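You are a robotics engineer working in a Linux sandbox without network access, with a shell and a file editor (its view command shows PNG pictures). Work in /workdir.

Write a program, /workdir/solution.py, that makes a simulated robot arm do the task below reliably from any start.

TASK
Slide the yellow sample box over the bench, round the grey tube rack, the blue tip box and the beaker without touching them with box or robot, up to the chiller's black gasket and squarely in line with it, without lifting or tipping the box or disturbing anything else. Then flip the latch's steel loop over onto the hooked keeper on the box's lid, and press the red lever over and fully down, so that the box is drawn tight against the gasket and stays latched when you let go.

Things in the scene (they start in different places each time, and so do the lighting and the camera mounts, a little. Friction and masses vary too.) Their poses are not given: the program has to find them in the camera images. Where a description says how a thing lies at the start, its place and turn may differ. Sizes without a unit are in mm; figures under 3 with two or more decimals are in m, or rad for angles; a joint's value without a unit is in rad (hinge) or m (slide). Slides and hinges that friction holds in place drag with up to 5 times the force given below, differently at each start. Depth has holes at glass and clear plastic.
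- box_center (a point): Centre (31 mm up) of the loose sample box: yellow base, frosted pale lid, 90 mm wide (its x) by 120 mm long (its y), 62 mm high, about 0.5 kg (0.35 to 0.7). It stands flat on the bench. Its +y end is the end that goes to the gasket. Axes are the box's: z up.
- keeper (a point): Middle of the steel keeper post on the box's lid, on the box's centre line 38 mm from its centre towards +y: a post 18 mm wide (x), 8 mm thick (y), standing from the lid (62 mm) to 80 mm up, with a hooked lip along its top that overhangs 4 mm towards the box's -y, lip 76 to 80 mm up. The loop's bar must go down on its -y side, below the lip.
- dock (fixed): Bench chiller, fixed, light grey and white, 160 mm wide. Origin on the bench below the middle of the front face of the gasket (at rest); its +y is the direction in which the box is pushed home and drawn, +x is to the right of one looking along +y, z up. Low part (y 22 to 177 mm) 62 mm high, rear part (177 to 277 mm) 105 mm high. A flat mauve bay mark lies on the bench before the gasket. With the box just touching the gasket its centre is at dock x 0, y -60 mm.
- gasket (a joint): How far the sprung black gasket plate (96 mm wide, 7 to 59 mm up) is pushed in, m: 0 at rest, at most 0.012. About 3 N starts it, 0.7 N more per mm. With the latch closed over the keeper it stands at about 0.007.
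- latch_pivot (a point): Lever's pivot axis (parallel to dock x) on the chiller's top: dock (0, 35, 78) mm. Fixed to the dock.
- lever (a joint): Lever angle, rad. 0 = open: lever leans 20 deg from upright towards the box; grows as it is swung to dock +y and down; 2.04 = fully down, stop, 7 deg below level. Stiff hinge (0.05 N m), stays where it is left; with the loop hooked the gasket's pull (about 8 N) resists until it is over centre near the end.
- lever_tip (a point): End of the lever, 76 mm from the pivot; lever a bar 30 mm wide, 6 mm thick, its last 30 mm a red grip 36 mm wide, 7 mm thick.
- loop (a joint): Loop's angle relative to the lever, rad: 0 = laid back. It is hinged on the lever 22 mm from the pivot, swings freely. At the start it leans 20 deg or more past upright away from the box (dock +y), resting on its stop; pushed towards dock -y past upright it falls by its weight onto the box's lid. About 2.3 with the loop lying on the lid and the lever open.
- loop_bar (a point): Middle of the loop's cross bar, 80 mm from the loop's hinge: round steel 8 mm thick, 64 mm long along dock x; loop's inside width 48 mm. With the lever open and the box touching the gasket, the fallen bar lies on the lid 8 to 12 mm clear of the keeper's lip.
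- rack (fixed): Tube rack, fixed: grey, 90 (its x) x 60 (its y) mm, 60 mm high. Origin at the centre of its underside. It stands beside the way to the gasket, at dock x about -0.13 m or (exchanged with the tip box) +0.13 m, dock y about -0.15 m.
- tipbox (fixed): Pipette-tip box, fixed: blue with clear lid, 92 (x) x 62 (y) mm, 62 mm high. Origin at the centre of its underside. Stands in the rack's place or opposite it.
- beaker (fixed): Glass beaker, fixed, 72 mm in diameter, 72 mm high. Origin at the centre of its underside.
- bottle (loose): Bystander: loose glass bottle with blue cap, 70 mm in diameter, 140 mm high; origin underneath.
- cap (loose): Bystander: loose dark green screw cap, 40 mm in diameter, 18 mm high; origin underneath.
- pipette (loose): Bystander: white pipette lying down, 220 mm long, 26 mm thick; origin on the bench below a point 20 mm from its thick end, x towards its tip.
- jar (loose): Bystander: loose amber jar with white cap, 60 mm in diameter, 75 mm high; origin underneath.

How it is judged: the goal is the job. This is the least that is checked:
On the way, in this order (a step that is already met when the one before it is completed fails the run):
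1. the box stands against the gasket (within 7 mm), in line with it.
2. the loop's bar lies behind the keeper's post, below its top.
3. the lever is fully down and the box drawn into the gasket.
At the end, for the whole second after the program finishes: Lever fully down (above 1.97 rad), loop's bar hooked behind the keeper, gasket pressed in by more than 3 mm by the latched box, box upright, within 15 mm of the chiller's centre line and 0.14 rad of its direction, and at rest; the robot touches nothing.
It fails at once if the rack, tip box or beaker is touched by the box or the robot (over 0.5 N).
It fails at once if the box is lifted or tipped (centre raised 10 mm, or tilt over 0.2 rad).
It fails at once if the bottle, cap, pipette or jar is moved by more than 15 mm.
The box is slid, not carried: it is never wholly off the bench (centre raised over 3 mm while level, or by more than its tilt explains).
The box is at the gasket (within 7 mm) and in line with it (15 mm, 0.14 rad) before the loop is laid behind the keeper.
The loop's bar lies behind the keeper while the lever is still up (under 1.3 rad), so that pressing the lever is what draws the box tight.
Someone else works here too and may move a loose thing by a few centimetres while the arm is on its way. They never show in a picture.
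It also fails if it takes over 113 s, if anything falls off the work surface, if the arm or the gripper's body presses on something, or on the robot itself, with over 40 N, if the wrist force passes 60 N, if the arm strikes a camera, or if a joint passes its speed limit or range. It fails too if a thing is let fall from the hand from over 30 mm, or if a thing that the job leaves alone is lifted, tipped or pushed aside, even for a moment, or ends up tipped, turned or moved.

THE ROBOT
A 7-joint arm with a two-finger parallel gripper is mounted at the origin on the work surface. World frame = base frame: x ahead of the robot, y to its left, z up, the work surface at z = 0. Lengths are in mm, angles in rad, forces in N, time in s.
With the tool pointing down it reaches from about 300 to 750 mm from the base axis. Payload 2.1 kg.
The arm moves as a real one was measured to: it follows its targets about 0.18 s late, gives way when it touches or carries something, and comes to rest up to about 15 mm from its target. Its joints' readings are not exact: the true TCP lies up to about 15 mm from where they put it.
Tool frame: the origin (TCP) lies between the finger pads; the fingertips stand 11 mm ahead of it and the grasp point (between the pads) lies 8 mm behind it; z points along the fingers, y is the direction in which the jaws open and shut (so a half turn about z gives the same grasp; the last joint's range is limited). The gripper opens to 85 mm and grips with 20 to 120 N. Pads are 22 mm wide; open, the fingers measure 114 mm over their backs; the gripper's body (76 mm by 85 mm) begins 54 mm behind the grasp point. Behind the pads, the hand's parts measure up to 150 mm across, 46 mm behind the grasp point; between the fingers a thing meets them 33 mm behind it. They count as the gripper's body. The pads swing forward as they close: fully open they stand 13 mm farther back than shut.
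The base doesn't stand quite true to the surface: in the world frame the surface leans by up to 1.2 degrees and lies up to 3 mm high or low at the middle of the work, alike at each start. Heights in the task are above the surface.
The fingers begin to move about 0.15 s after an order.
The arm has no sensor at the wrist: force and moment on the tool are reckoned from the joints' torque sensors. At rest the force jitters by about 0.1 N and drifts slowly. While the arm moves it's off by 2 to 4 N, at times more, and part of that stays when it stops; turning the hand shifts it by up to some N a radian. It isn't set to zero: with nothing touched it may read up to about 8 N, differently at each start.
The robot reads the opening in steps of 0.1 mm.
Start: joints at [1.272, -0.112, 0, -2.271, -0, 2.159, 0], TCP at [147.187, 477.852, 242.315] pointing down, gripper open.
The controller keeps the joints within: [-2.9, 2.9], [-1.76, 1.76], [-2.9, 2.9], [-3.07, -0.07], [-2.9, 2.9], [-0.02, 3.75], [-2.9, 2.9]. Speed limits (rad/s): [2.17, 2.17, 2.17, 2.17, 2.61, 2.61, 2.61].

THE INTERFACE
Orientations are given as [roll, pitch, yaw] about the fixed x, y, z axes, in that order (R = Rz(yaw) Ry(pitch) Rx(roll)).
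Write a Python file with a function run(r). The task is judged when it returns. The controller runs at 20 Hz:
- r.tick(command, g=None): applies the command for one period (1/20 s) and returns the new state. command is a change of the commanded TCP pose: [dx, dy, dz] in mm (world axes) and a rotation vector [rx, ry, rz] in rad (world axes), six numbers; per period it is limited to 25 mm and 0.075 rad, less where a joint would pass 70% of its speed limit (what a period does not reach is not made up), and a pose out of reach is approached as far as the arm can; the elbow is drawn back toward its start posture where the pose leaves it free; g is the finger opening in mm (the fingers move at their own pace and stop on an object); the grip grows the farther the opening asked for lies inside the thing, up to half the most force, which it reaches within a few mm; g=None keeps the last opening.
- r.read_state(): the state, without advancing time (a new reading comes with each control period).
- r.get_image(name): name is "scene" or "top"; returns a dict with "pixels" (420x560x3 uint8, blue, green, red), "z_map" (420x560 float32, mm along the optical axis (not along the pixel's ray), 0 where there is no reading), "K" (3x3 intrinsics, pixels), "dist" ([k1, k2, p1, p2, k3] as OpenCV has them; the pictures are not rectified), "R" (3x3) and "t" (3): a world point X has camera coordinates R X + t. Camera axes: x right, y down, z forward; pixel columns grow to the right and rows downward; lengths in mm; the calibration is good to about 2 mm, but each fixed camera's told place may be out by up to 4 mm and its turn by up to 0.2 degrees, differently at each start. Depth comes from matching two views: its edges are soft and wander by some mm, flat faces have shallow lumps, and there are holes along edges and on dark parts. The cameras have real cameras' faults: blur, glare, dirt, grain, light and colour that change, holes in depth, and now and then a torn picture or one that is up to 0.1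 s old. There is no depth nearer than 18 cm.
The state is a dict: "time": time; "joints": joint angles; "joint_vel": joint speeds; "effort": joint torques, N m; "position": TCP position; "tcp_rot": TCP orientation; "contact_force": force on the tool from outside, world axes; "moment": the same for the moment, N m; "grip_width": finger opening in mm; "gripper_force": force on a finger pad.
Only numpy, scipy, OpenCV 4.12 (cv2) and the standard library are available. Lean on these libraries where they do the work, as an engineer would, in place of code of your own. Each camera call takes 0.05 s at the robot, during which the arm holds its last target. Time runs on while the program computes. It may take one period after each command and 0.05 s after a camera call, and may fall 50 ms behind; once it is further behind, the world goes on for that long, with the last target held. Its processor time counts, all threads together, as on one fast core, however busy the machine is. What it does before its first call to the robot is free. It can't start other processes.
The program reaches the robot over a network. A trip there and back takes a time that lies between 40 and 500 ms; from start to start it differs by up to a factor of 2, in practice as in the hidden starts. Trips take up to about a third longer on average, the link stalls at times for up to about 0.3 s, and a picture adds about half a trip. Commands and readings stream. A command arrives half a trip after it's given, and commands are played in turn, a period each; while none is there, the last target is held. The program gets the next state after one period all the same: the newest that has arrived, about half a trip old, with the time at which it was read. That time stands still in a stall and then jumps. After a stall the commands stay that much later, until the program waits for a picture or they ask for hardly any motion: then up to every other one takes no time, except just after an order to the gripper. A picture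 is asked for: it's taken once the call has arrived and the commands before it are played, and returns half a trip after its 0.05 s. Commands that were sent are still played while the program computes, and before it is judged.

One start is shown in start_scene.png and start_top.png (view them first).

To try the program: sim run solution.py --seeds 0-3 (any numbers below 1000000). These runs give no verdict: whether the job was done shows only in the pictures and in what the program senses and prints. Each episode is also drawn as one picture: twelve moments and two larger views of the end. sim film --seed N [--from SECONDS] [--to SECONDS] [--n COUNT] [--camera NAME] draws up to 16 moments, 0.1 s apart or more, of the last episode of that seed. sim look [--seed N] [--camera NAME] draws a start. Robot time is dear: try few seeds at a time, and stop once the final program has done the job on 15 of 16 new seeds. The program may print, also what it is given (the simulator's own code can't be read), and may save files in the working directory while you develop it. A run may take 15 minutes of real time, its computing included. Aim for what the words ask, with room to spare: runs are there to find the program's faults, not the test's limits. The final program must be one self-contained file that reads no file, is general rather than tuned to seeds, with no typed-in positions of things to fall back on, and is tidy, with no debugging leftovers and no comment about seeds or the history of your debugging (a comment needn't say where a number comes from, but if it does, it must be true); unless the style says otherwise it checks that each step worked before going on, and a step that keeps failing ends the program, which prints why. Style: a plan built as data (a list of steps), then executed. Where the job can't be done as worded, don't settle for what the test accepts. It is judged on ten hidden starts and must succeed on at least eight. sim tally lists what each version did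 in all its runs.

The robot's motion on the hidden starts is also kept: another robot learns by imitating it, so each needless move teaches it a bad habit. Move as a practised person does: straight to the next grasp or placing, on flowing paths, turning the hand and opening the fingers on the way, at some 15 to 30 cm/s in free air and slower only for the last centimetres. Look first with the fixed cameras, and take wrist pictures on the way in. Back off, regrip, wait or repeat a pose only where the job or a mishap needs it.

View /workdir/start_scene.png

View /workdir/start_top.png

```bash
cd /workdir; ls -la; sim --help; which sim; python3 -V; nproc
```

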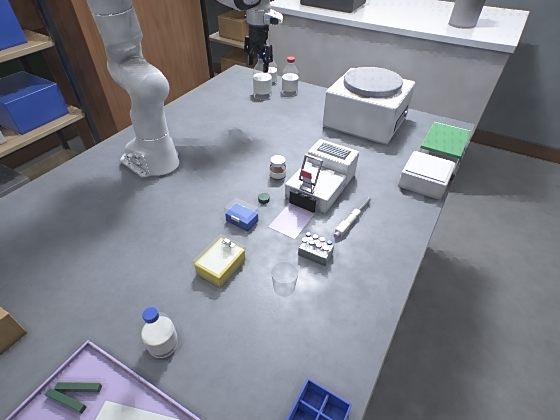

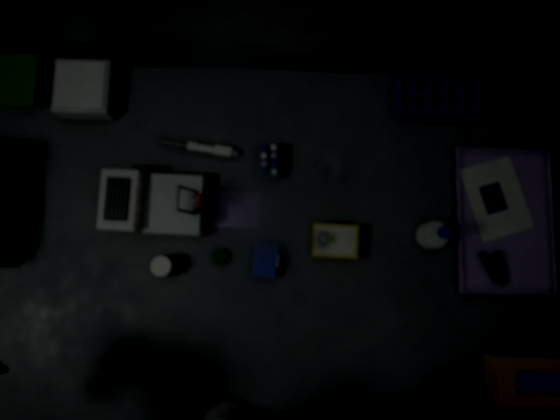

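```text
total 448
drwxr-xr-x  3 agent agent   4096 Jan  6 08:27 .
drwxr-xr-x 23 root  root    4096 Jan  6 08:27 ..
drwxr-xr-x  2 agent agent   4096 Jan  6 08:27 pics
-rw-r--r--  1 agent agent 285033 Jan  1  1970 start_scene.png
-rw-r--r--  1 agent agent 157179 Jan  1  1970 start_top.png
usage: sim [-h] {run,look,film,tally} ...

positional arguments:
  {run,look,film,tally}

options:
  -h, --help            show this help message and exit
/bin/sim
Python 3.13.15
4
```

```bash
cd /workdir; for c in run look film tally; do sim $c --help; done; ls pics; sim tally; python3 -c "import scipy, numpy, cv2; print(scipy.__version__, numpy.__version__, cv2.__version__)"; python3 -c "import matplotlib" ; pip list 2>/dev/null
```

```text
usage: sim run [-h] [--seeds SEEDS] [--film] program

positional arguments:
  program

options:
  -h, --help     show this help message and exit
  --seeds SEEDS
  --film
usage: sim look [-h] [--seed SEED] [--camera CAMERA]

options:
  -h, --help       show this help message and exit
  --seed SEED
  --camera CAMERA
usage: sim film [-h] [--seed SEED] [--from START] [--to STOP] [--n N]
                [--camera CAMERA]

options:
  -h, --help       show this help message and exit
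  --seed SEED
  --from START
  --to STOP
  --n N
  --camera CAMERA
usage: sim tally [-h] [program]

positional arguments:
  program

options:
  -h, --help  show this help message and exit
no runs yet
1.16.1 2.3.5 4.12.0
Traceback (most recent call last):
  File "<string>", line 1, in <module>
    import matplotlib
ModuleNotFoundError: No module named 'matplotlib'
```

```bash
cd /workdir; mkdir -p data; cat > cap.py <<'E'
import pickle, time, os, numpy as np
def run(r):
    s=r.read_state()
    out={'state':s,'top':[],'scene':[],'t':[]}
    for i in range(3):
        for n in ('top','scene'):
            out[n].append(r.get_image(n)); out['t'].append(r.read_state()['time'])
    k=len([f for f in os.listdir('data') if f.startswith('cap')])
    tag='%.0f'%(out['top'][0]['t'][0]*1000)
    pickle.dump(out,open('data/cap_%s.pkl'%tag,'wb'))
    print(tag,out['t']); print(s)
    for n in ('top','scene'):
        print({k:v for k,v in out[n][0].items() if k not in('pixels','z_map')})
E
time sim run cap.py --seeds 0-3; ls data pics
```

```text
seed 0: ran (3.19 s)
  peaks (forces smoothed over 0.04 s; joint_speed as a share of its limit): {'wrist_N': 0.05, 'joint_speed': 0.0}
  printed:
    -115757 [0.2167, 0.5583, 0.8583, 1.175, 1.4833, 1.7917]
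    {'time': 0.0, 'joints': array([ 1.27198943e+00, -1.07023567e-01,  2.09236870e-05, -2.27034399e+00,
           -1.17087426e-07,  2.15907891e+00,  2.06925491e-05]), 'joint_vel': array([-0.00079898, -0.00085447, -0.00070127,  0.00014979,  0.00056285,
            0.00120144,  0.0001378 ]), 'effort': array([  0.50297034, -28.56762672,   0.39853705,  23.00296385,
             0.81390475,   2.1585499 ,  -0.08189215]), 'position': array([147.10478367, 477.60178857, 240.22294722]), 'tcp_rot': array([3.14159023, 0.00424151, 1.27198959]), 'contact_force': array([ 1.68954486,  1.84305713, -2.99754252]), 'moment': array([ 0.24544702, -0.41918618, -0.12083125]), 'gripper_force': 0.0, 'grip_width': 85.38600000000001}
    {'K': array([[468.37,   0.  , 279.5 ],
           [  0.  , 468.37, 209.5 ],
           [  0.  ,   0.  ,   1.  ]]), 'dist': array([0., 0., 0., 0., 0.]), 'R': array([[-0.00589489, -0.99991412, -0.01170474],
           [-0.98691166,  0.00770377, -0.16107769],
           [ 0.16115403,  0.01060201, -0.98687232]]), 't': array([-115.75710784,  593.09275182, 1193.68210995])}
    {'K': array([[358.575 ,   0.    , 277.1375],
           [  0.    , 358.575 , 215.0125],
           [  0.    ,   0.    ,   1.    ]]), 'dist': array([0.05, 0.  , 0.  , 0.  , 0.  ]), 'R': array([[ 0.8537703 ,  0.520605  ,  0.00683414],
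           [ 0.37109724, -0.59927218, -0.7093375 ],
           [-0.36518914,  0.60814743, -0.70483587]]), 't': array([-431.02525041, -191.11124379, 1401.41968139])}
seed 1: ran (3.58 s)
  peaks (forces smoothed over 0.04 s; joint_speed as a share of its limit): {'wrist_N': 0.05, 'joint_speed': 0.0}
  printed:
    -94482 [0.25, 0.5917, 1.0, 1.375, 1.8, 2.1667]
    {'time': 0.0, 'joints': array([ 1.27200251e+00, -1.07011572e-01,  2.67042928e-06, -2.27035702e+00,
            3.58028974e-06,  2.15911353e+00, -5.17808424e-06]), 'joint_vel': array([-0.00067654, -0.0005435 ,  0.00089624,  0.00087416,  0.00066796,
            0.00056586,  0.00037769]), 'effort': array([  0.32631899, -27.59294805,   0.26547888,  23.79270901,
             0.55393903,   3.00548109,  -0.08476307]), 'position': array([147.10723525, 477.6039733 , 240.21407789]), 'tcp_rot': array([-3.14158995,  0.00423191,  1.27200836]), 'contact_force': array([-0.11349688, -2.75824983, -0.79997051]), 'moment': array([-0.12855424,  0.03144813, -0.11796765]), 'gripper_force': 0.0, 'grip_width': 85.38600000000001}
    {'K': array([[468.37,   0.  , 279.5 ],
           [  0.  , 468.37, 209.5 ],
           [  0.  ,   0.  ,   1.  ]]), 'dist': array([0., 0., 0., 0., 0.]), 'R': array([[-0.01998334, -0.99966374, -0.01652522],
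           [-0.98535672,  0.0224913 , -0.16901559],
           [ 0.16933043,  0.01290574, -0.98547483]]), 't': array([ -94.48227876,  593.40044705, 1213.8865179 ])}
    {'K': array([[358.575 ,   0.    , 277.1375],
           [  0.    , 358.575 , 215.0125],
           [  0.    ,   0.    ,   1.    ]]), 'dist': array([0.05, 0.  , 0.  , 0.  , 0.  ]), 'R': array([[ 0.86026896,  0.50968823,  0.01245846],
           [ 0.35142346, -0.57508645, -0.7387673 ],
           [-0.36937631,  0.63991678, -0.67384543]]), 't': array([-440.32350315, -169.46681543, 1392.17079537])}
seed 2: ran (3.53 s)
  peaks (forces smoothed over 0.04 s; joint_speed as a share of its limit): {'wrist_N': 0.05, 'joint_speed': 0.0}
  printed:
    -129220 [0.2583, 0.625, 0.9917, 1.375, 1.75, 2.1167]
    {'time': 0.0, 'joints': array([ 1.27202013e+00, -1.07011124e-01,  1.10885066e-05, -2.27034521e+00,
           -1.06598258e-05,  2.15912403e+00,  3.54470451e-06]), 'joint_vel': array([ 0.00056031, -0.00020942,  0.00049398, -0.00046065,  0.0005646 ,
            0.00013862,  0.00011886]), 'effort': array([-1.63577827e-01, -2.86400008e+01, -2.45178398e-01,  2.38982748e+01,
            3.82147362e-01,  2.74654687e+00, -1.58571014e-02]), 'position': array([147.09955524, 477.61439641, 240.220097  ]), 'tcp_rot': array([3.14158261, 0.00421005, 1.27203352]), 'contact_force': array([-0.13887738, -0.22789251, -2.83885872]), 'moment': array([ 0.09324146,  0.20118068, -0.02305994]), 'gripper_force': 0.0, 'grip_width': 85.38600000000001}
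    {'K': array([[468.37,   0.  , 279.5 ],
           [  0.  , 468.37, 209.5 ],
           [  0.  ,   0.  ,   1.  ]]), 'dist': array([0., 0., 0., 0., 0.]), 'R': array([[ 0.01477839, -0.99979543,  0.0138096 ],
           [-0.98632169, -0.01684404, -0.16396888],
           [ 0.16416795, -0.01119751, -0.98636885]]), 't': array([-129.22045116,  592.76324273, 1215.88878702])}
    {'K': array([[358.575 ,   0.    , 277.1375],
           [  0.    , 358.575 , 215.0125],
           [  0.    ,   0.    ,   1.    ]]), 'dist': array([0.05, 0.  , 0.  , 0.  , 0.  ]), 'R': array([[ 0.85282616,  0.52205848, -0.01193645],
           [ 0.36162099, -0.60691974, -0.70772784],
           [-0.37671979,  0.59925235, -0.70638433]]), 't': array([-432.60339141, -202.14556272, 1403.16507632])}
seed 3: ran (3.78 s)
  peaks (forces smoothed over 0.04 s; joint_speed as a share of its limit): {'wrist_N': 0.05, 'joint_speed': 0.0}
  printed:
    -103761 [0.2833, 0.7167, 1.125, 1.525, 1.9583, 2.3667]
    {'time': 0.0, 'joints': array([ 1.27200744e+00, -1.07013479e-01, -1.98433925e-06, -2.27034670e+00,
            2.11961972e-05,  2.15910664e+00,  7.67192199e-06]), 'joint_vel': array([ 1.23235087e-04, -4.41663391e-05, -1.73053543e-04, -2.65693386e-04,
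            1.58928246e-04, -5.79189286e-04,  9.66539493e-06]), 'effort': array([ 3.71615017e-01, -2.65012473e+01,  2.48891838e-01,  2.15509670e+01,
            6.55424367e-01,  2.17288481e+00,  1.46494131e-02]), 'position': array([147.10486719, 477.60743113, 240.21909126]), 'tcp_rot': array([-3.14157489,  0.00422658,  1.27198603]), 'contact_force': array([1.1743302 , 0.65938615, 1.40681773]), 'moment': array([ 0.0883468 , -0.1074937 , -0.03280832]), 'gripper_force': 0.0, 'grip_width': 85.38600000000001}
    {'K': array([[468.37,   0.  , 279.5 ],
           [  0.  , 468.37, 209.5 ],
           [  0.  ,   0.  ,   1.  ]]), 'dist': array([0., 0., 0., 0., 0.]), 'R': array([[ 0.02312762, -0.99950079, -0.02152412],
           [-0.9905166 , -0.01999249, -0.13593071],
           [ 0.13543253,  0.02446376, -0.9904845 ]]), 't': array([-103.76067672,  570.59934649, 1235.81138819])}
    {'K': array([[358.575 ,   0.    , 277.1375],
           [  0.    , 358.575 , 215.0125],
           [  0.    ,   0.    ,   1.    ]]), 'dist': array([0.05, 0.  , 0.  , 0.  , 0.  ]), 'R': array([[ 0.8506723 ,  0.52569105,  0.00235685],
           [ 0.37012205, -0.59573501, -0.71281797],
           [-0.37331797,  0.60724683, -0.70134512]]), 't': array([-430.30904532, -206.15098896, 1411.28181297])}
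4 run
data:
cap_-103761.pkl
cap_-115757.pkl
cap_-129220.pkl
cap_-94482.pkl

pics:

real	0m6.864s
user	0m0.028s
sys	0m0.003s
```

```bash
cd /workdir; cat > v.py <<'E'
import pickle,glob,cv2,numpy as np
fs=['data/cap_-115757.pkl','data/cap_-94482.pkl','data/cap_-129220.pkl','data/cap_-103761.pkl']
for n in('top','scene'):
    ims=[pickle.load(open(f,'rb'))[n][0]['pixels'] for f in fs]
    cv2.imwrite(f'v_{n}.png',cv2.resize(np.vstack([np.hstack(ims[:2]),np.hstack(ims[2:])]),None,fx=1.5,fy=1.5,interpolation=cv2.INTER_CUBIC))
    ims=[]
    for f in fs:
        d=pickle.load(open(f,'rb'))[n][0]
        K=d['K'];u,v=np.meshgrid(np.arange(560),np.arange(420))
        p=cv2.undistortPoints(np.dstack([u,v]).reshape(-1,1,2).astype(np.float32),K,d['dist']).reshape(420,560,2)
        z=d['z_map'];P=(np.dstack([p*z[...,None],z])-d['t'])@d['R']
        h=cv2.applyColorMap(np.clip((P[...,2]+20)*2,0,255).astype(np.uint8),cv2.COLORMAP_TURBO);h[z==0]=0
        ims.append(h)
    cv2.imwrite(f'h_{n}.png',cv2.resize(np.vstack([np.hstack(ims[:2]),np.hstack(ims[2:])]),None,fx=1.5,fy=1.5,interpolation=cv2.INTER_NEAREST))
E
python3 v.py; ls pics *.png
```

View /workdir/v_top.png

View /workdir/v_scene.png

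View /workdir/h_top.png

View /workdir/h_scene.png

```text
h_scene.png
h_top.png
start_scene.png
start_top.png
v_scene.png
v_top.png

pics:
```

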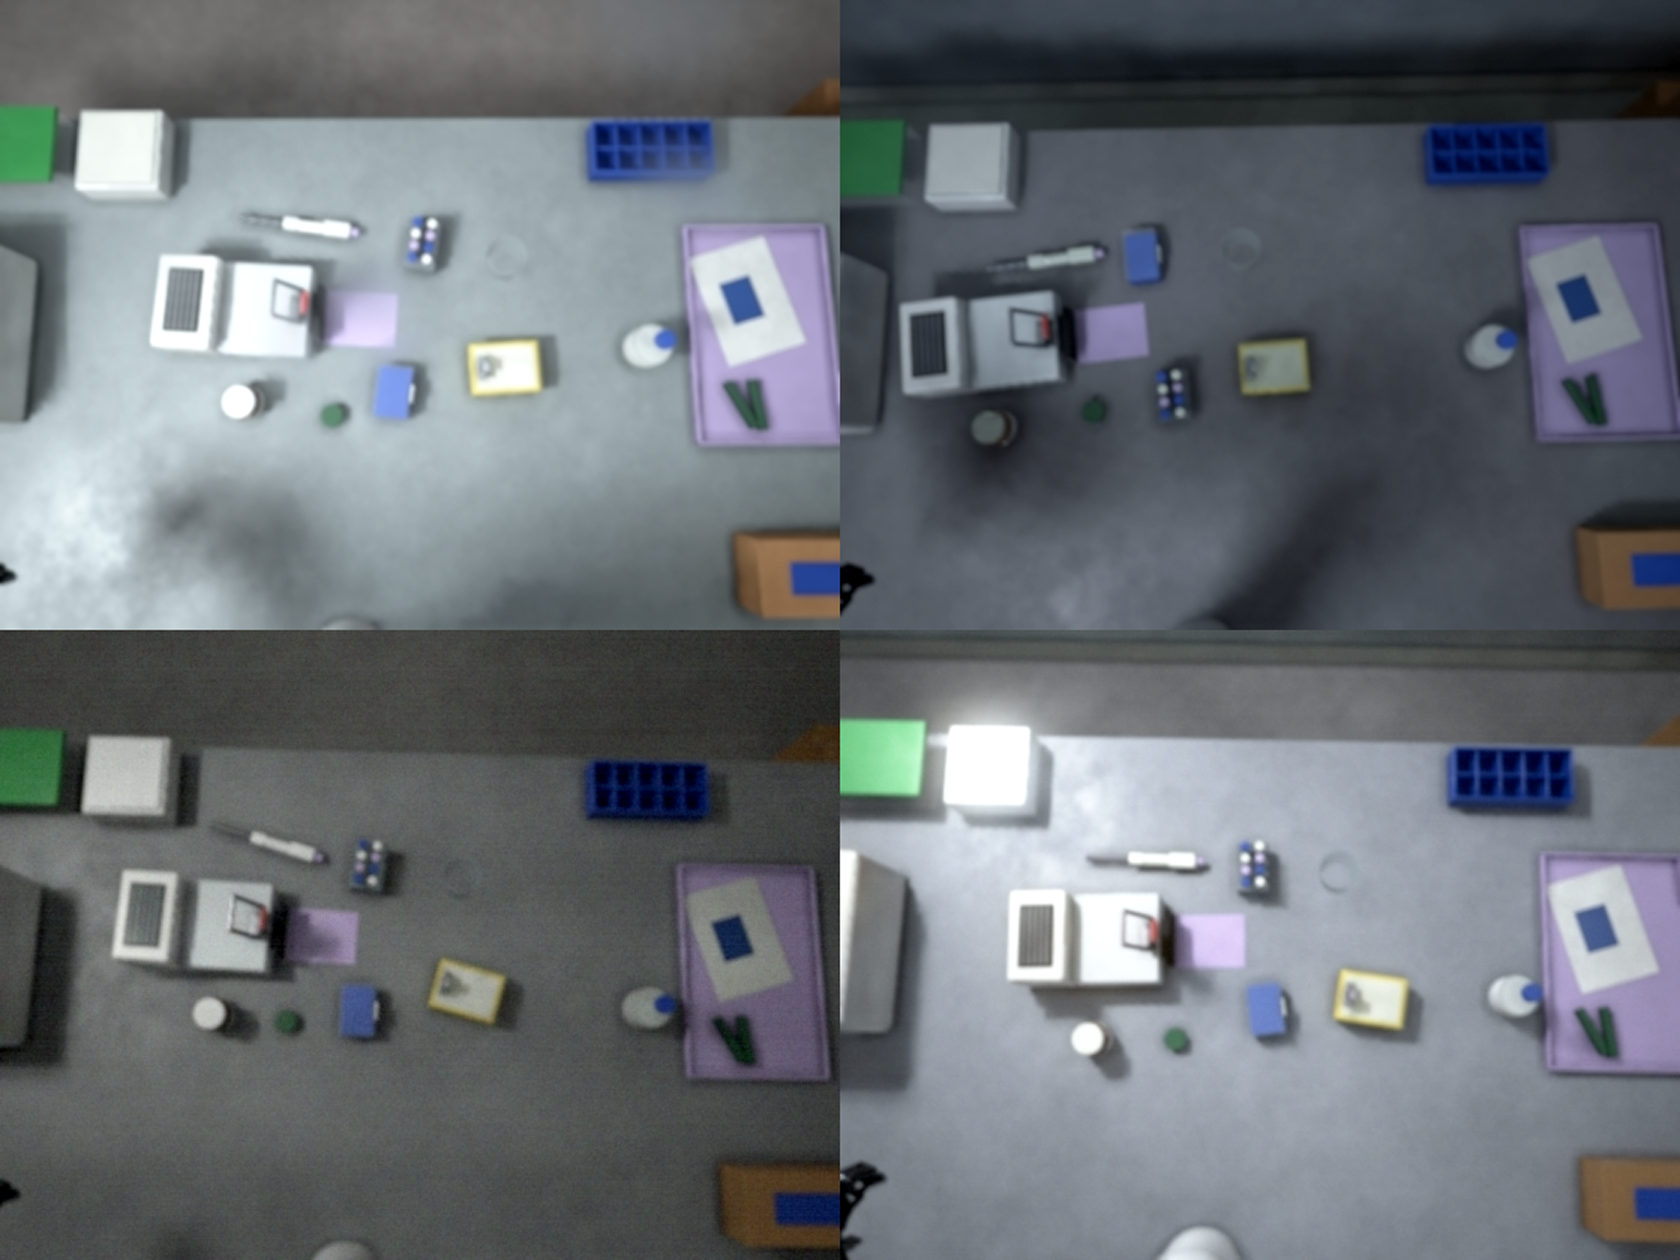

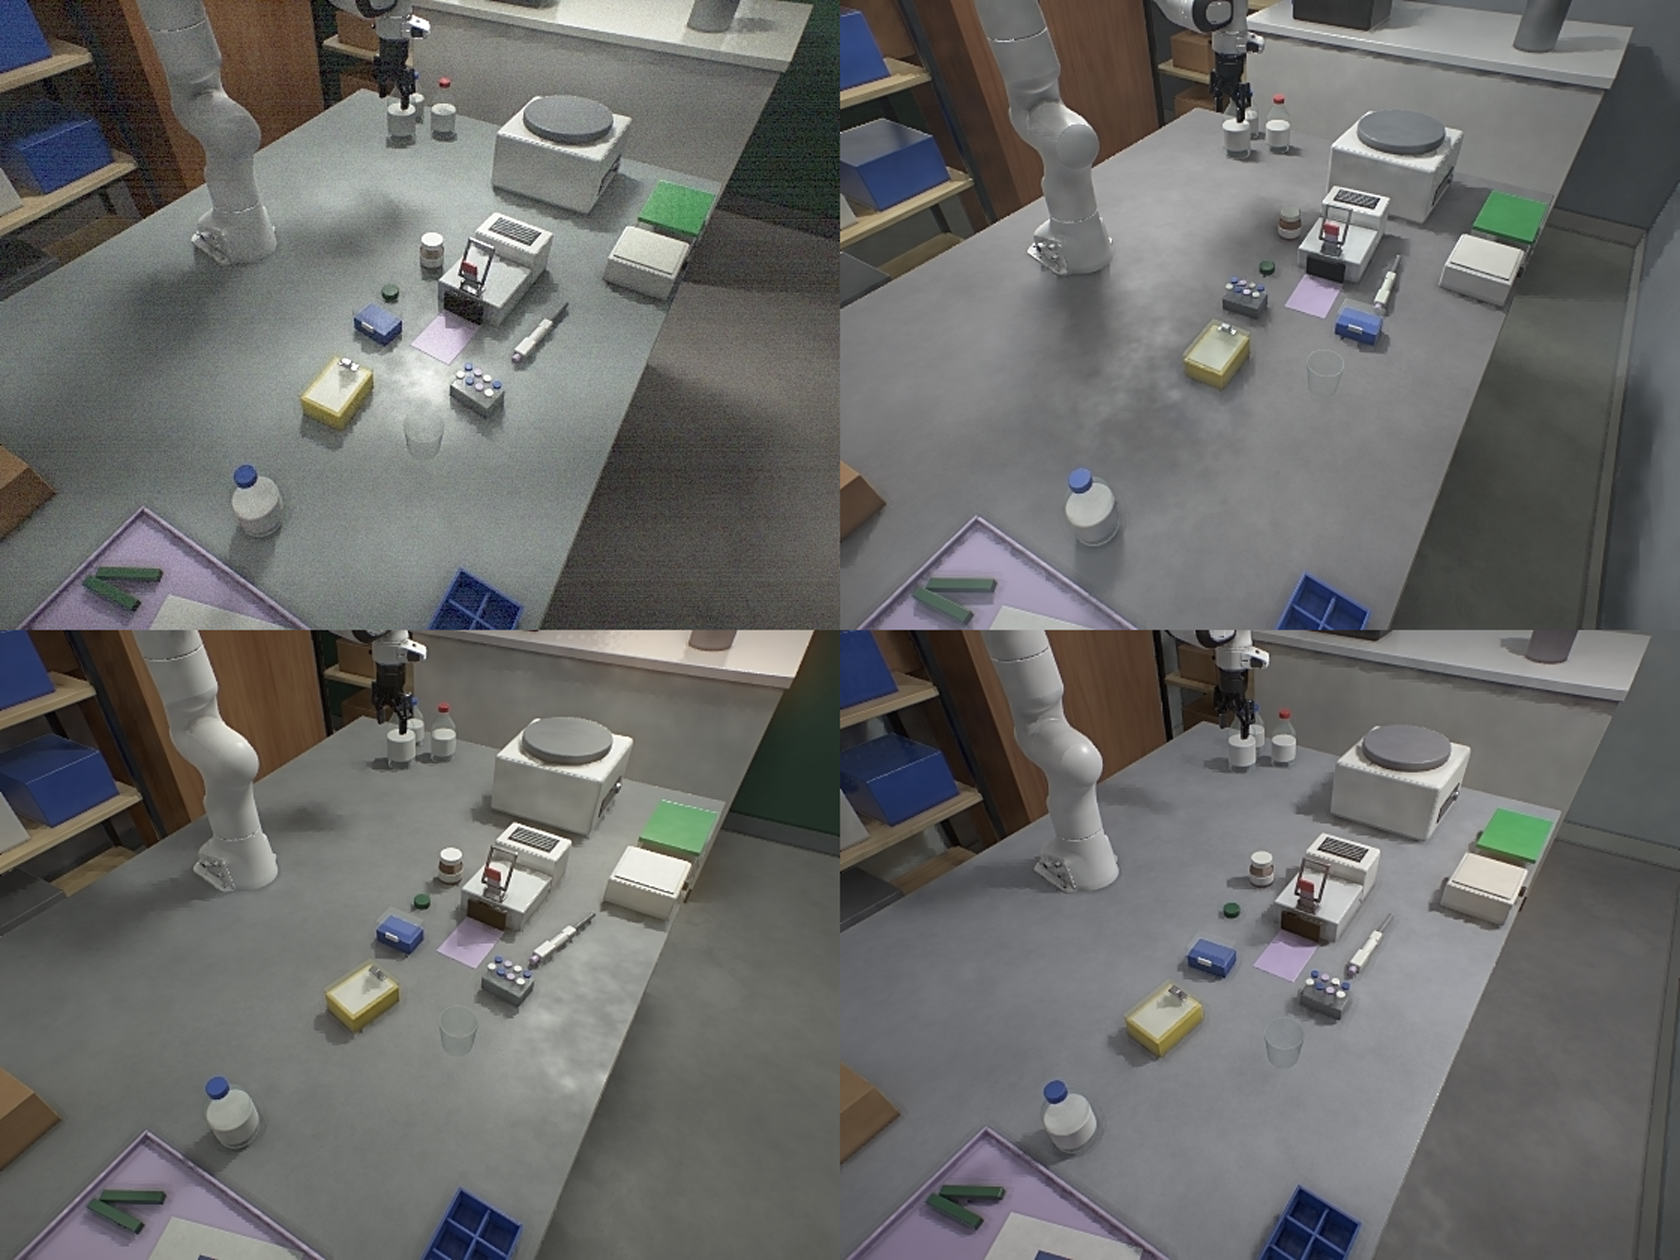

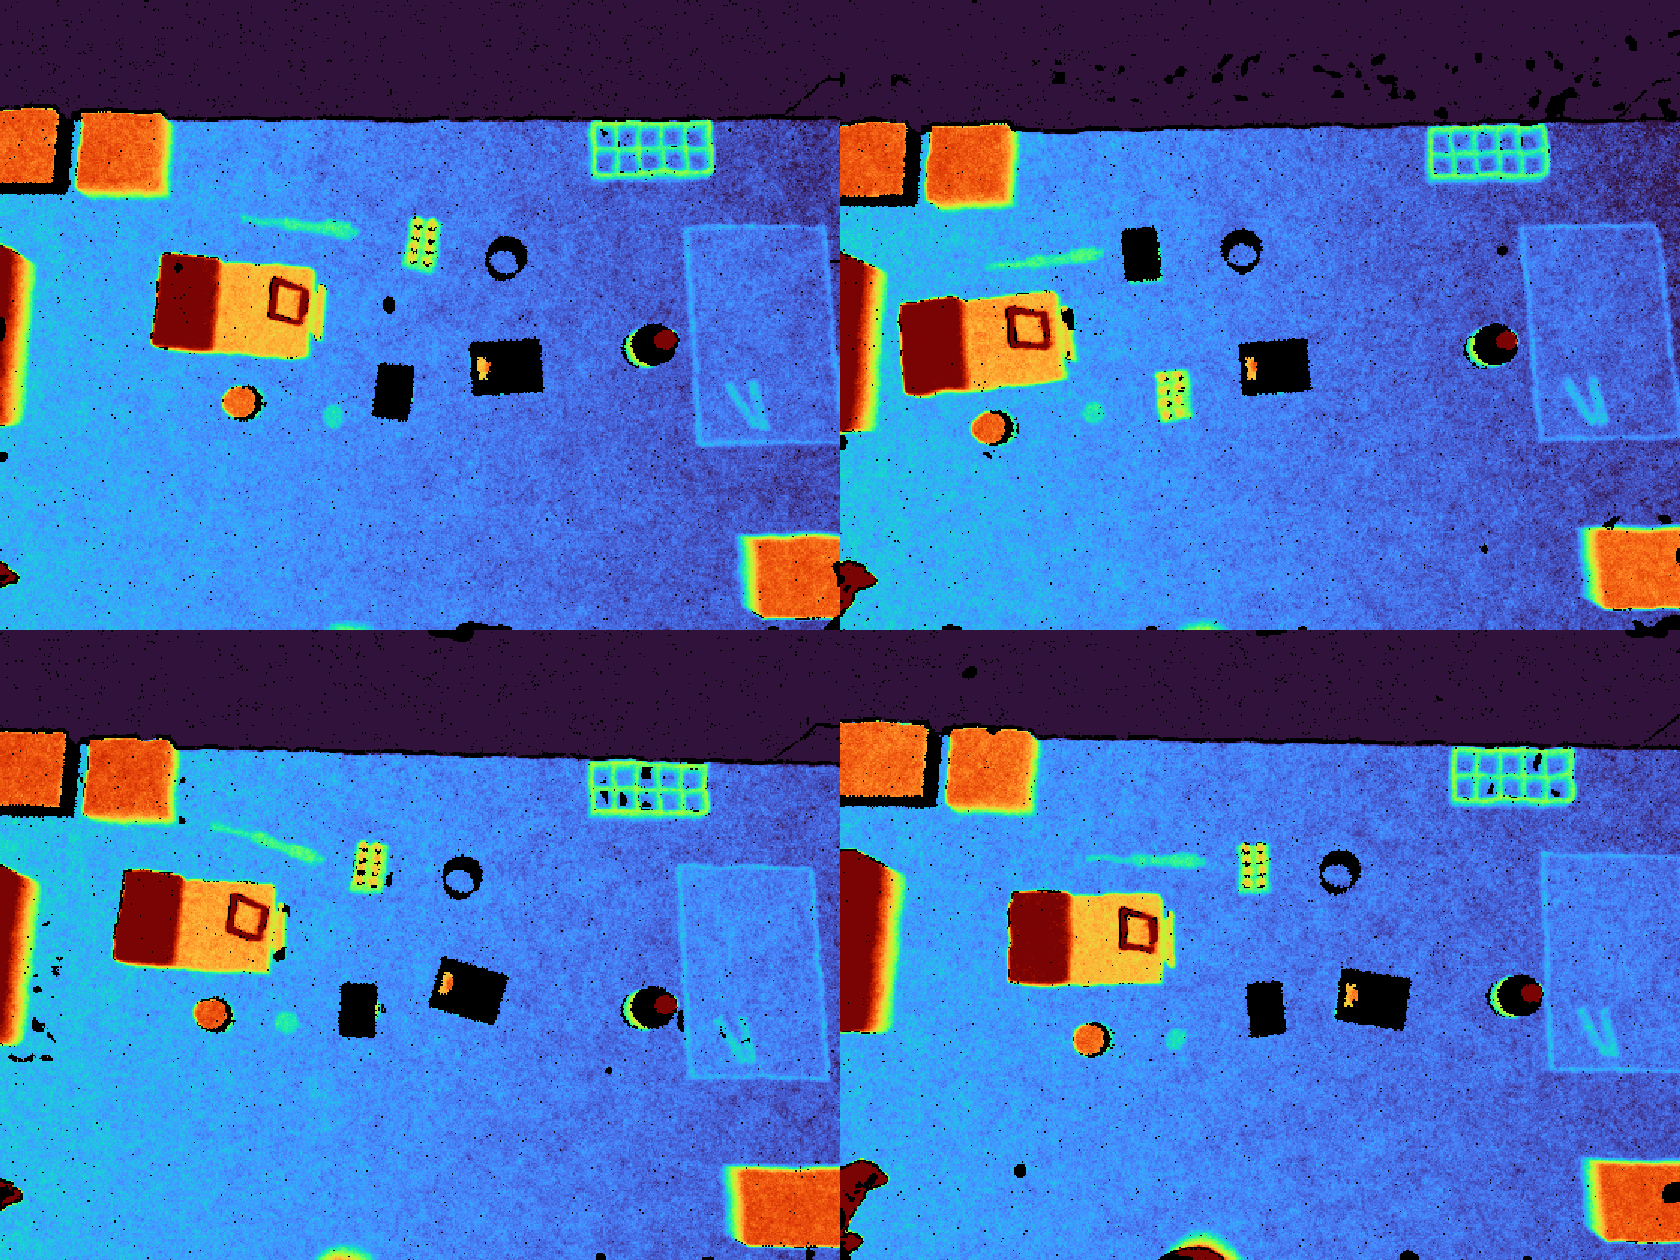

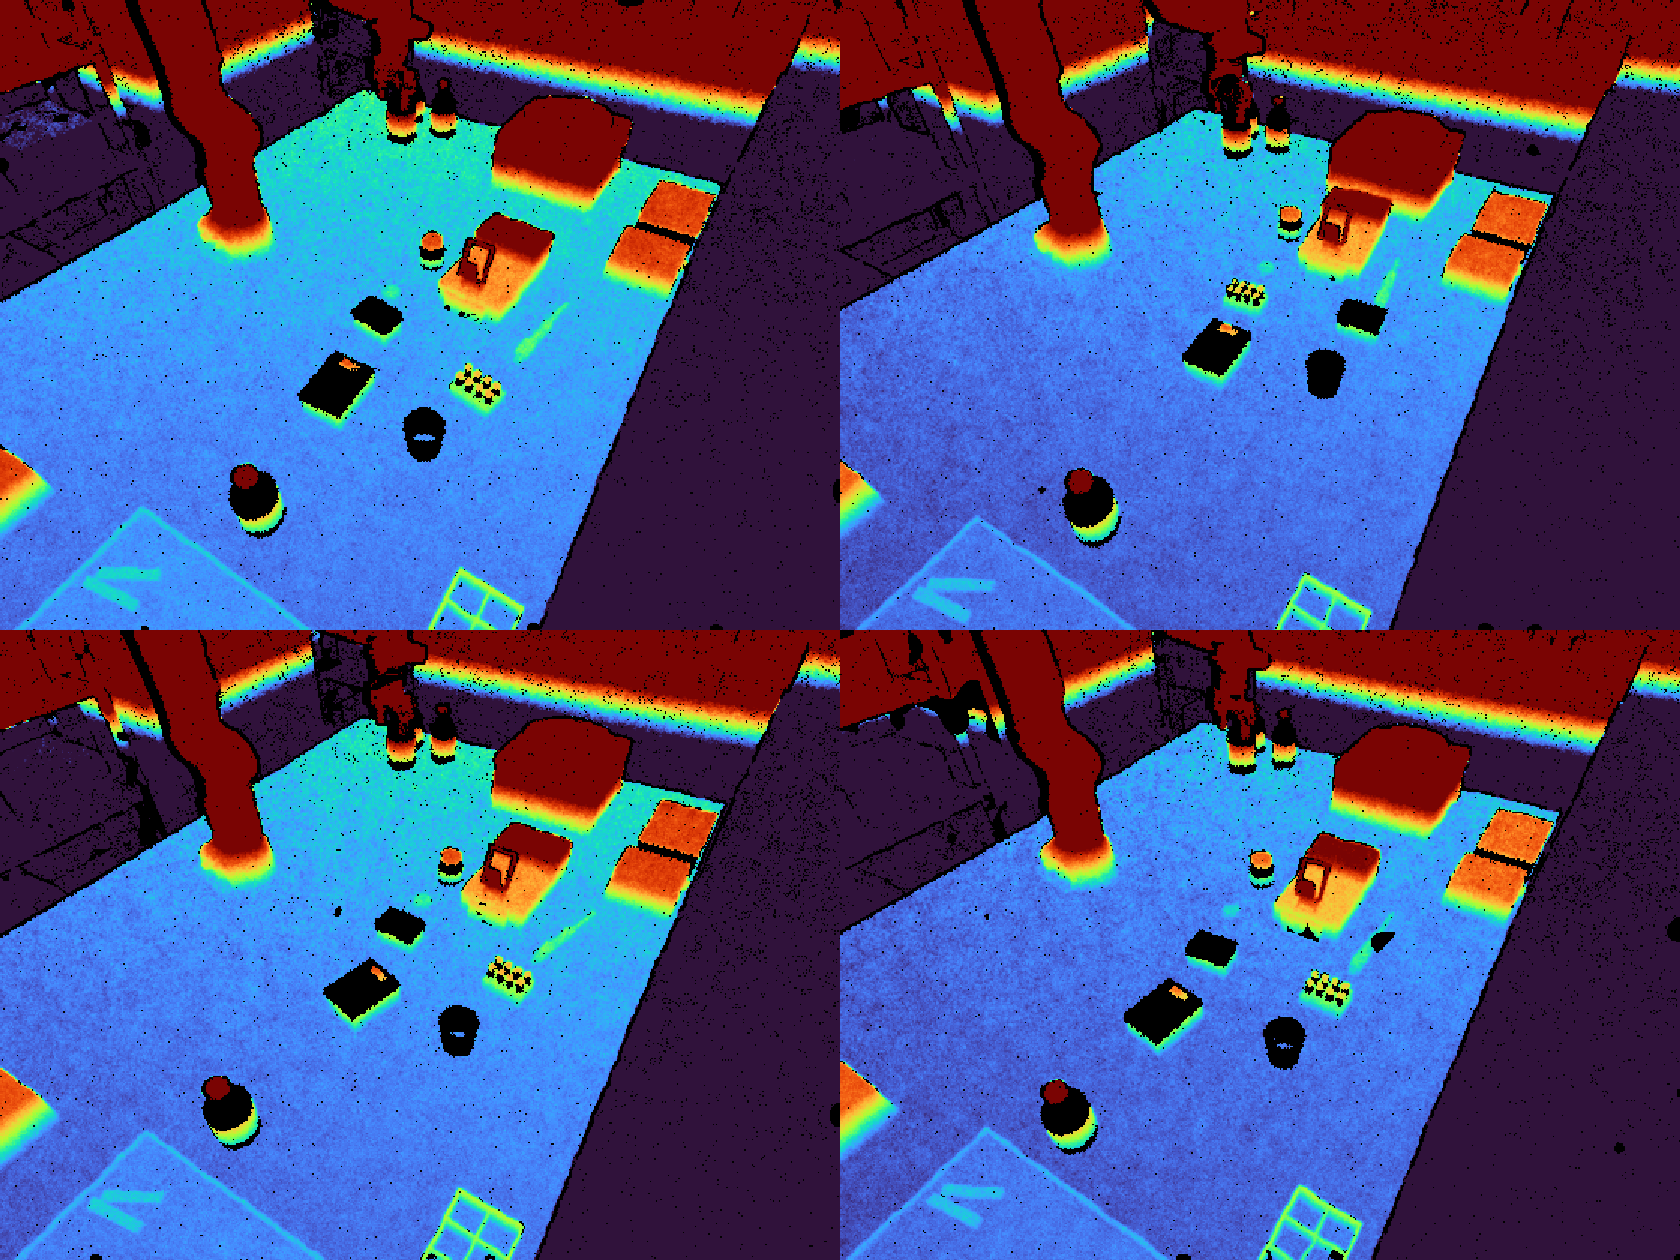

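```bash
cd /workdir; sim look --seed 5 --camera foo; sim look --seed 5; sim film --seed 0 --n 2; sim film --seed 0 --camera foo;  ls -la pics
```

```bash
cd /workdir; cat > v2.py <<'E'
import pickle,glob,cv2,numpy as np
fs=['data/cap_-115757.pkl','data/cap_-94482.pkl','data/cap_-129220.pkl','data/cap_-103761.pkl']
rows=[]
for f in fs[1:]:
    d=pickle.load(open(f,'rb'))
    im=np.mean([x['pixels'] for x in d['scene']],0).astype(np.uint8)
    rows.append(cv2.resize(im[120:300,200:400],None,fx=5,fy=5,interpolation=cv2.INTER_CUBIC))
cv2.imwrite('z.png',np.hstack(rows[1:]))
E
python3 v2.py
```

View /workdir/z.png

```text
picture: /workdir/pics/look_2.png
picture: /workdir/pics/part_0_0.png
total 872
drwxr-xr-x 2 agent agent   4096 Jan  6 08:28 .
drwxr-xr-x 4 agent agent   4096 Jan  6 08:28 ..
-rw-r--r-- 1 agent agent 489481 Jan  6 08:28 look_2.png
-rw-r--r-- 1 agent agent 391379 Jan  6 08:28 part_0_0.png
refused: cameras: scene, top
refused: cameras: scene, top
```

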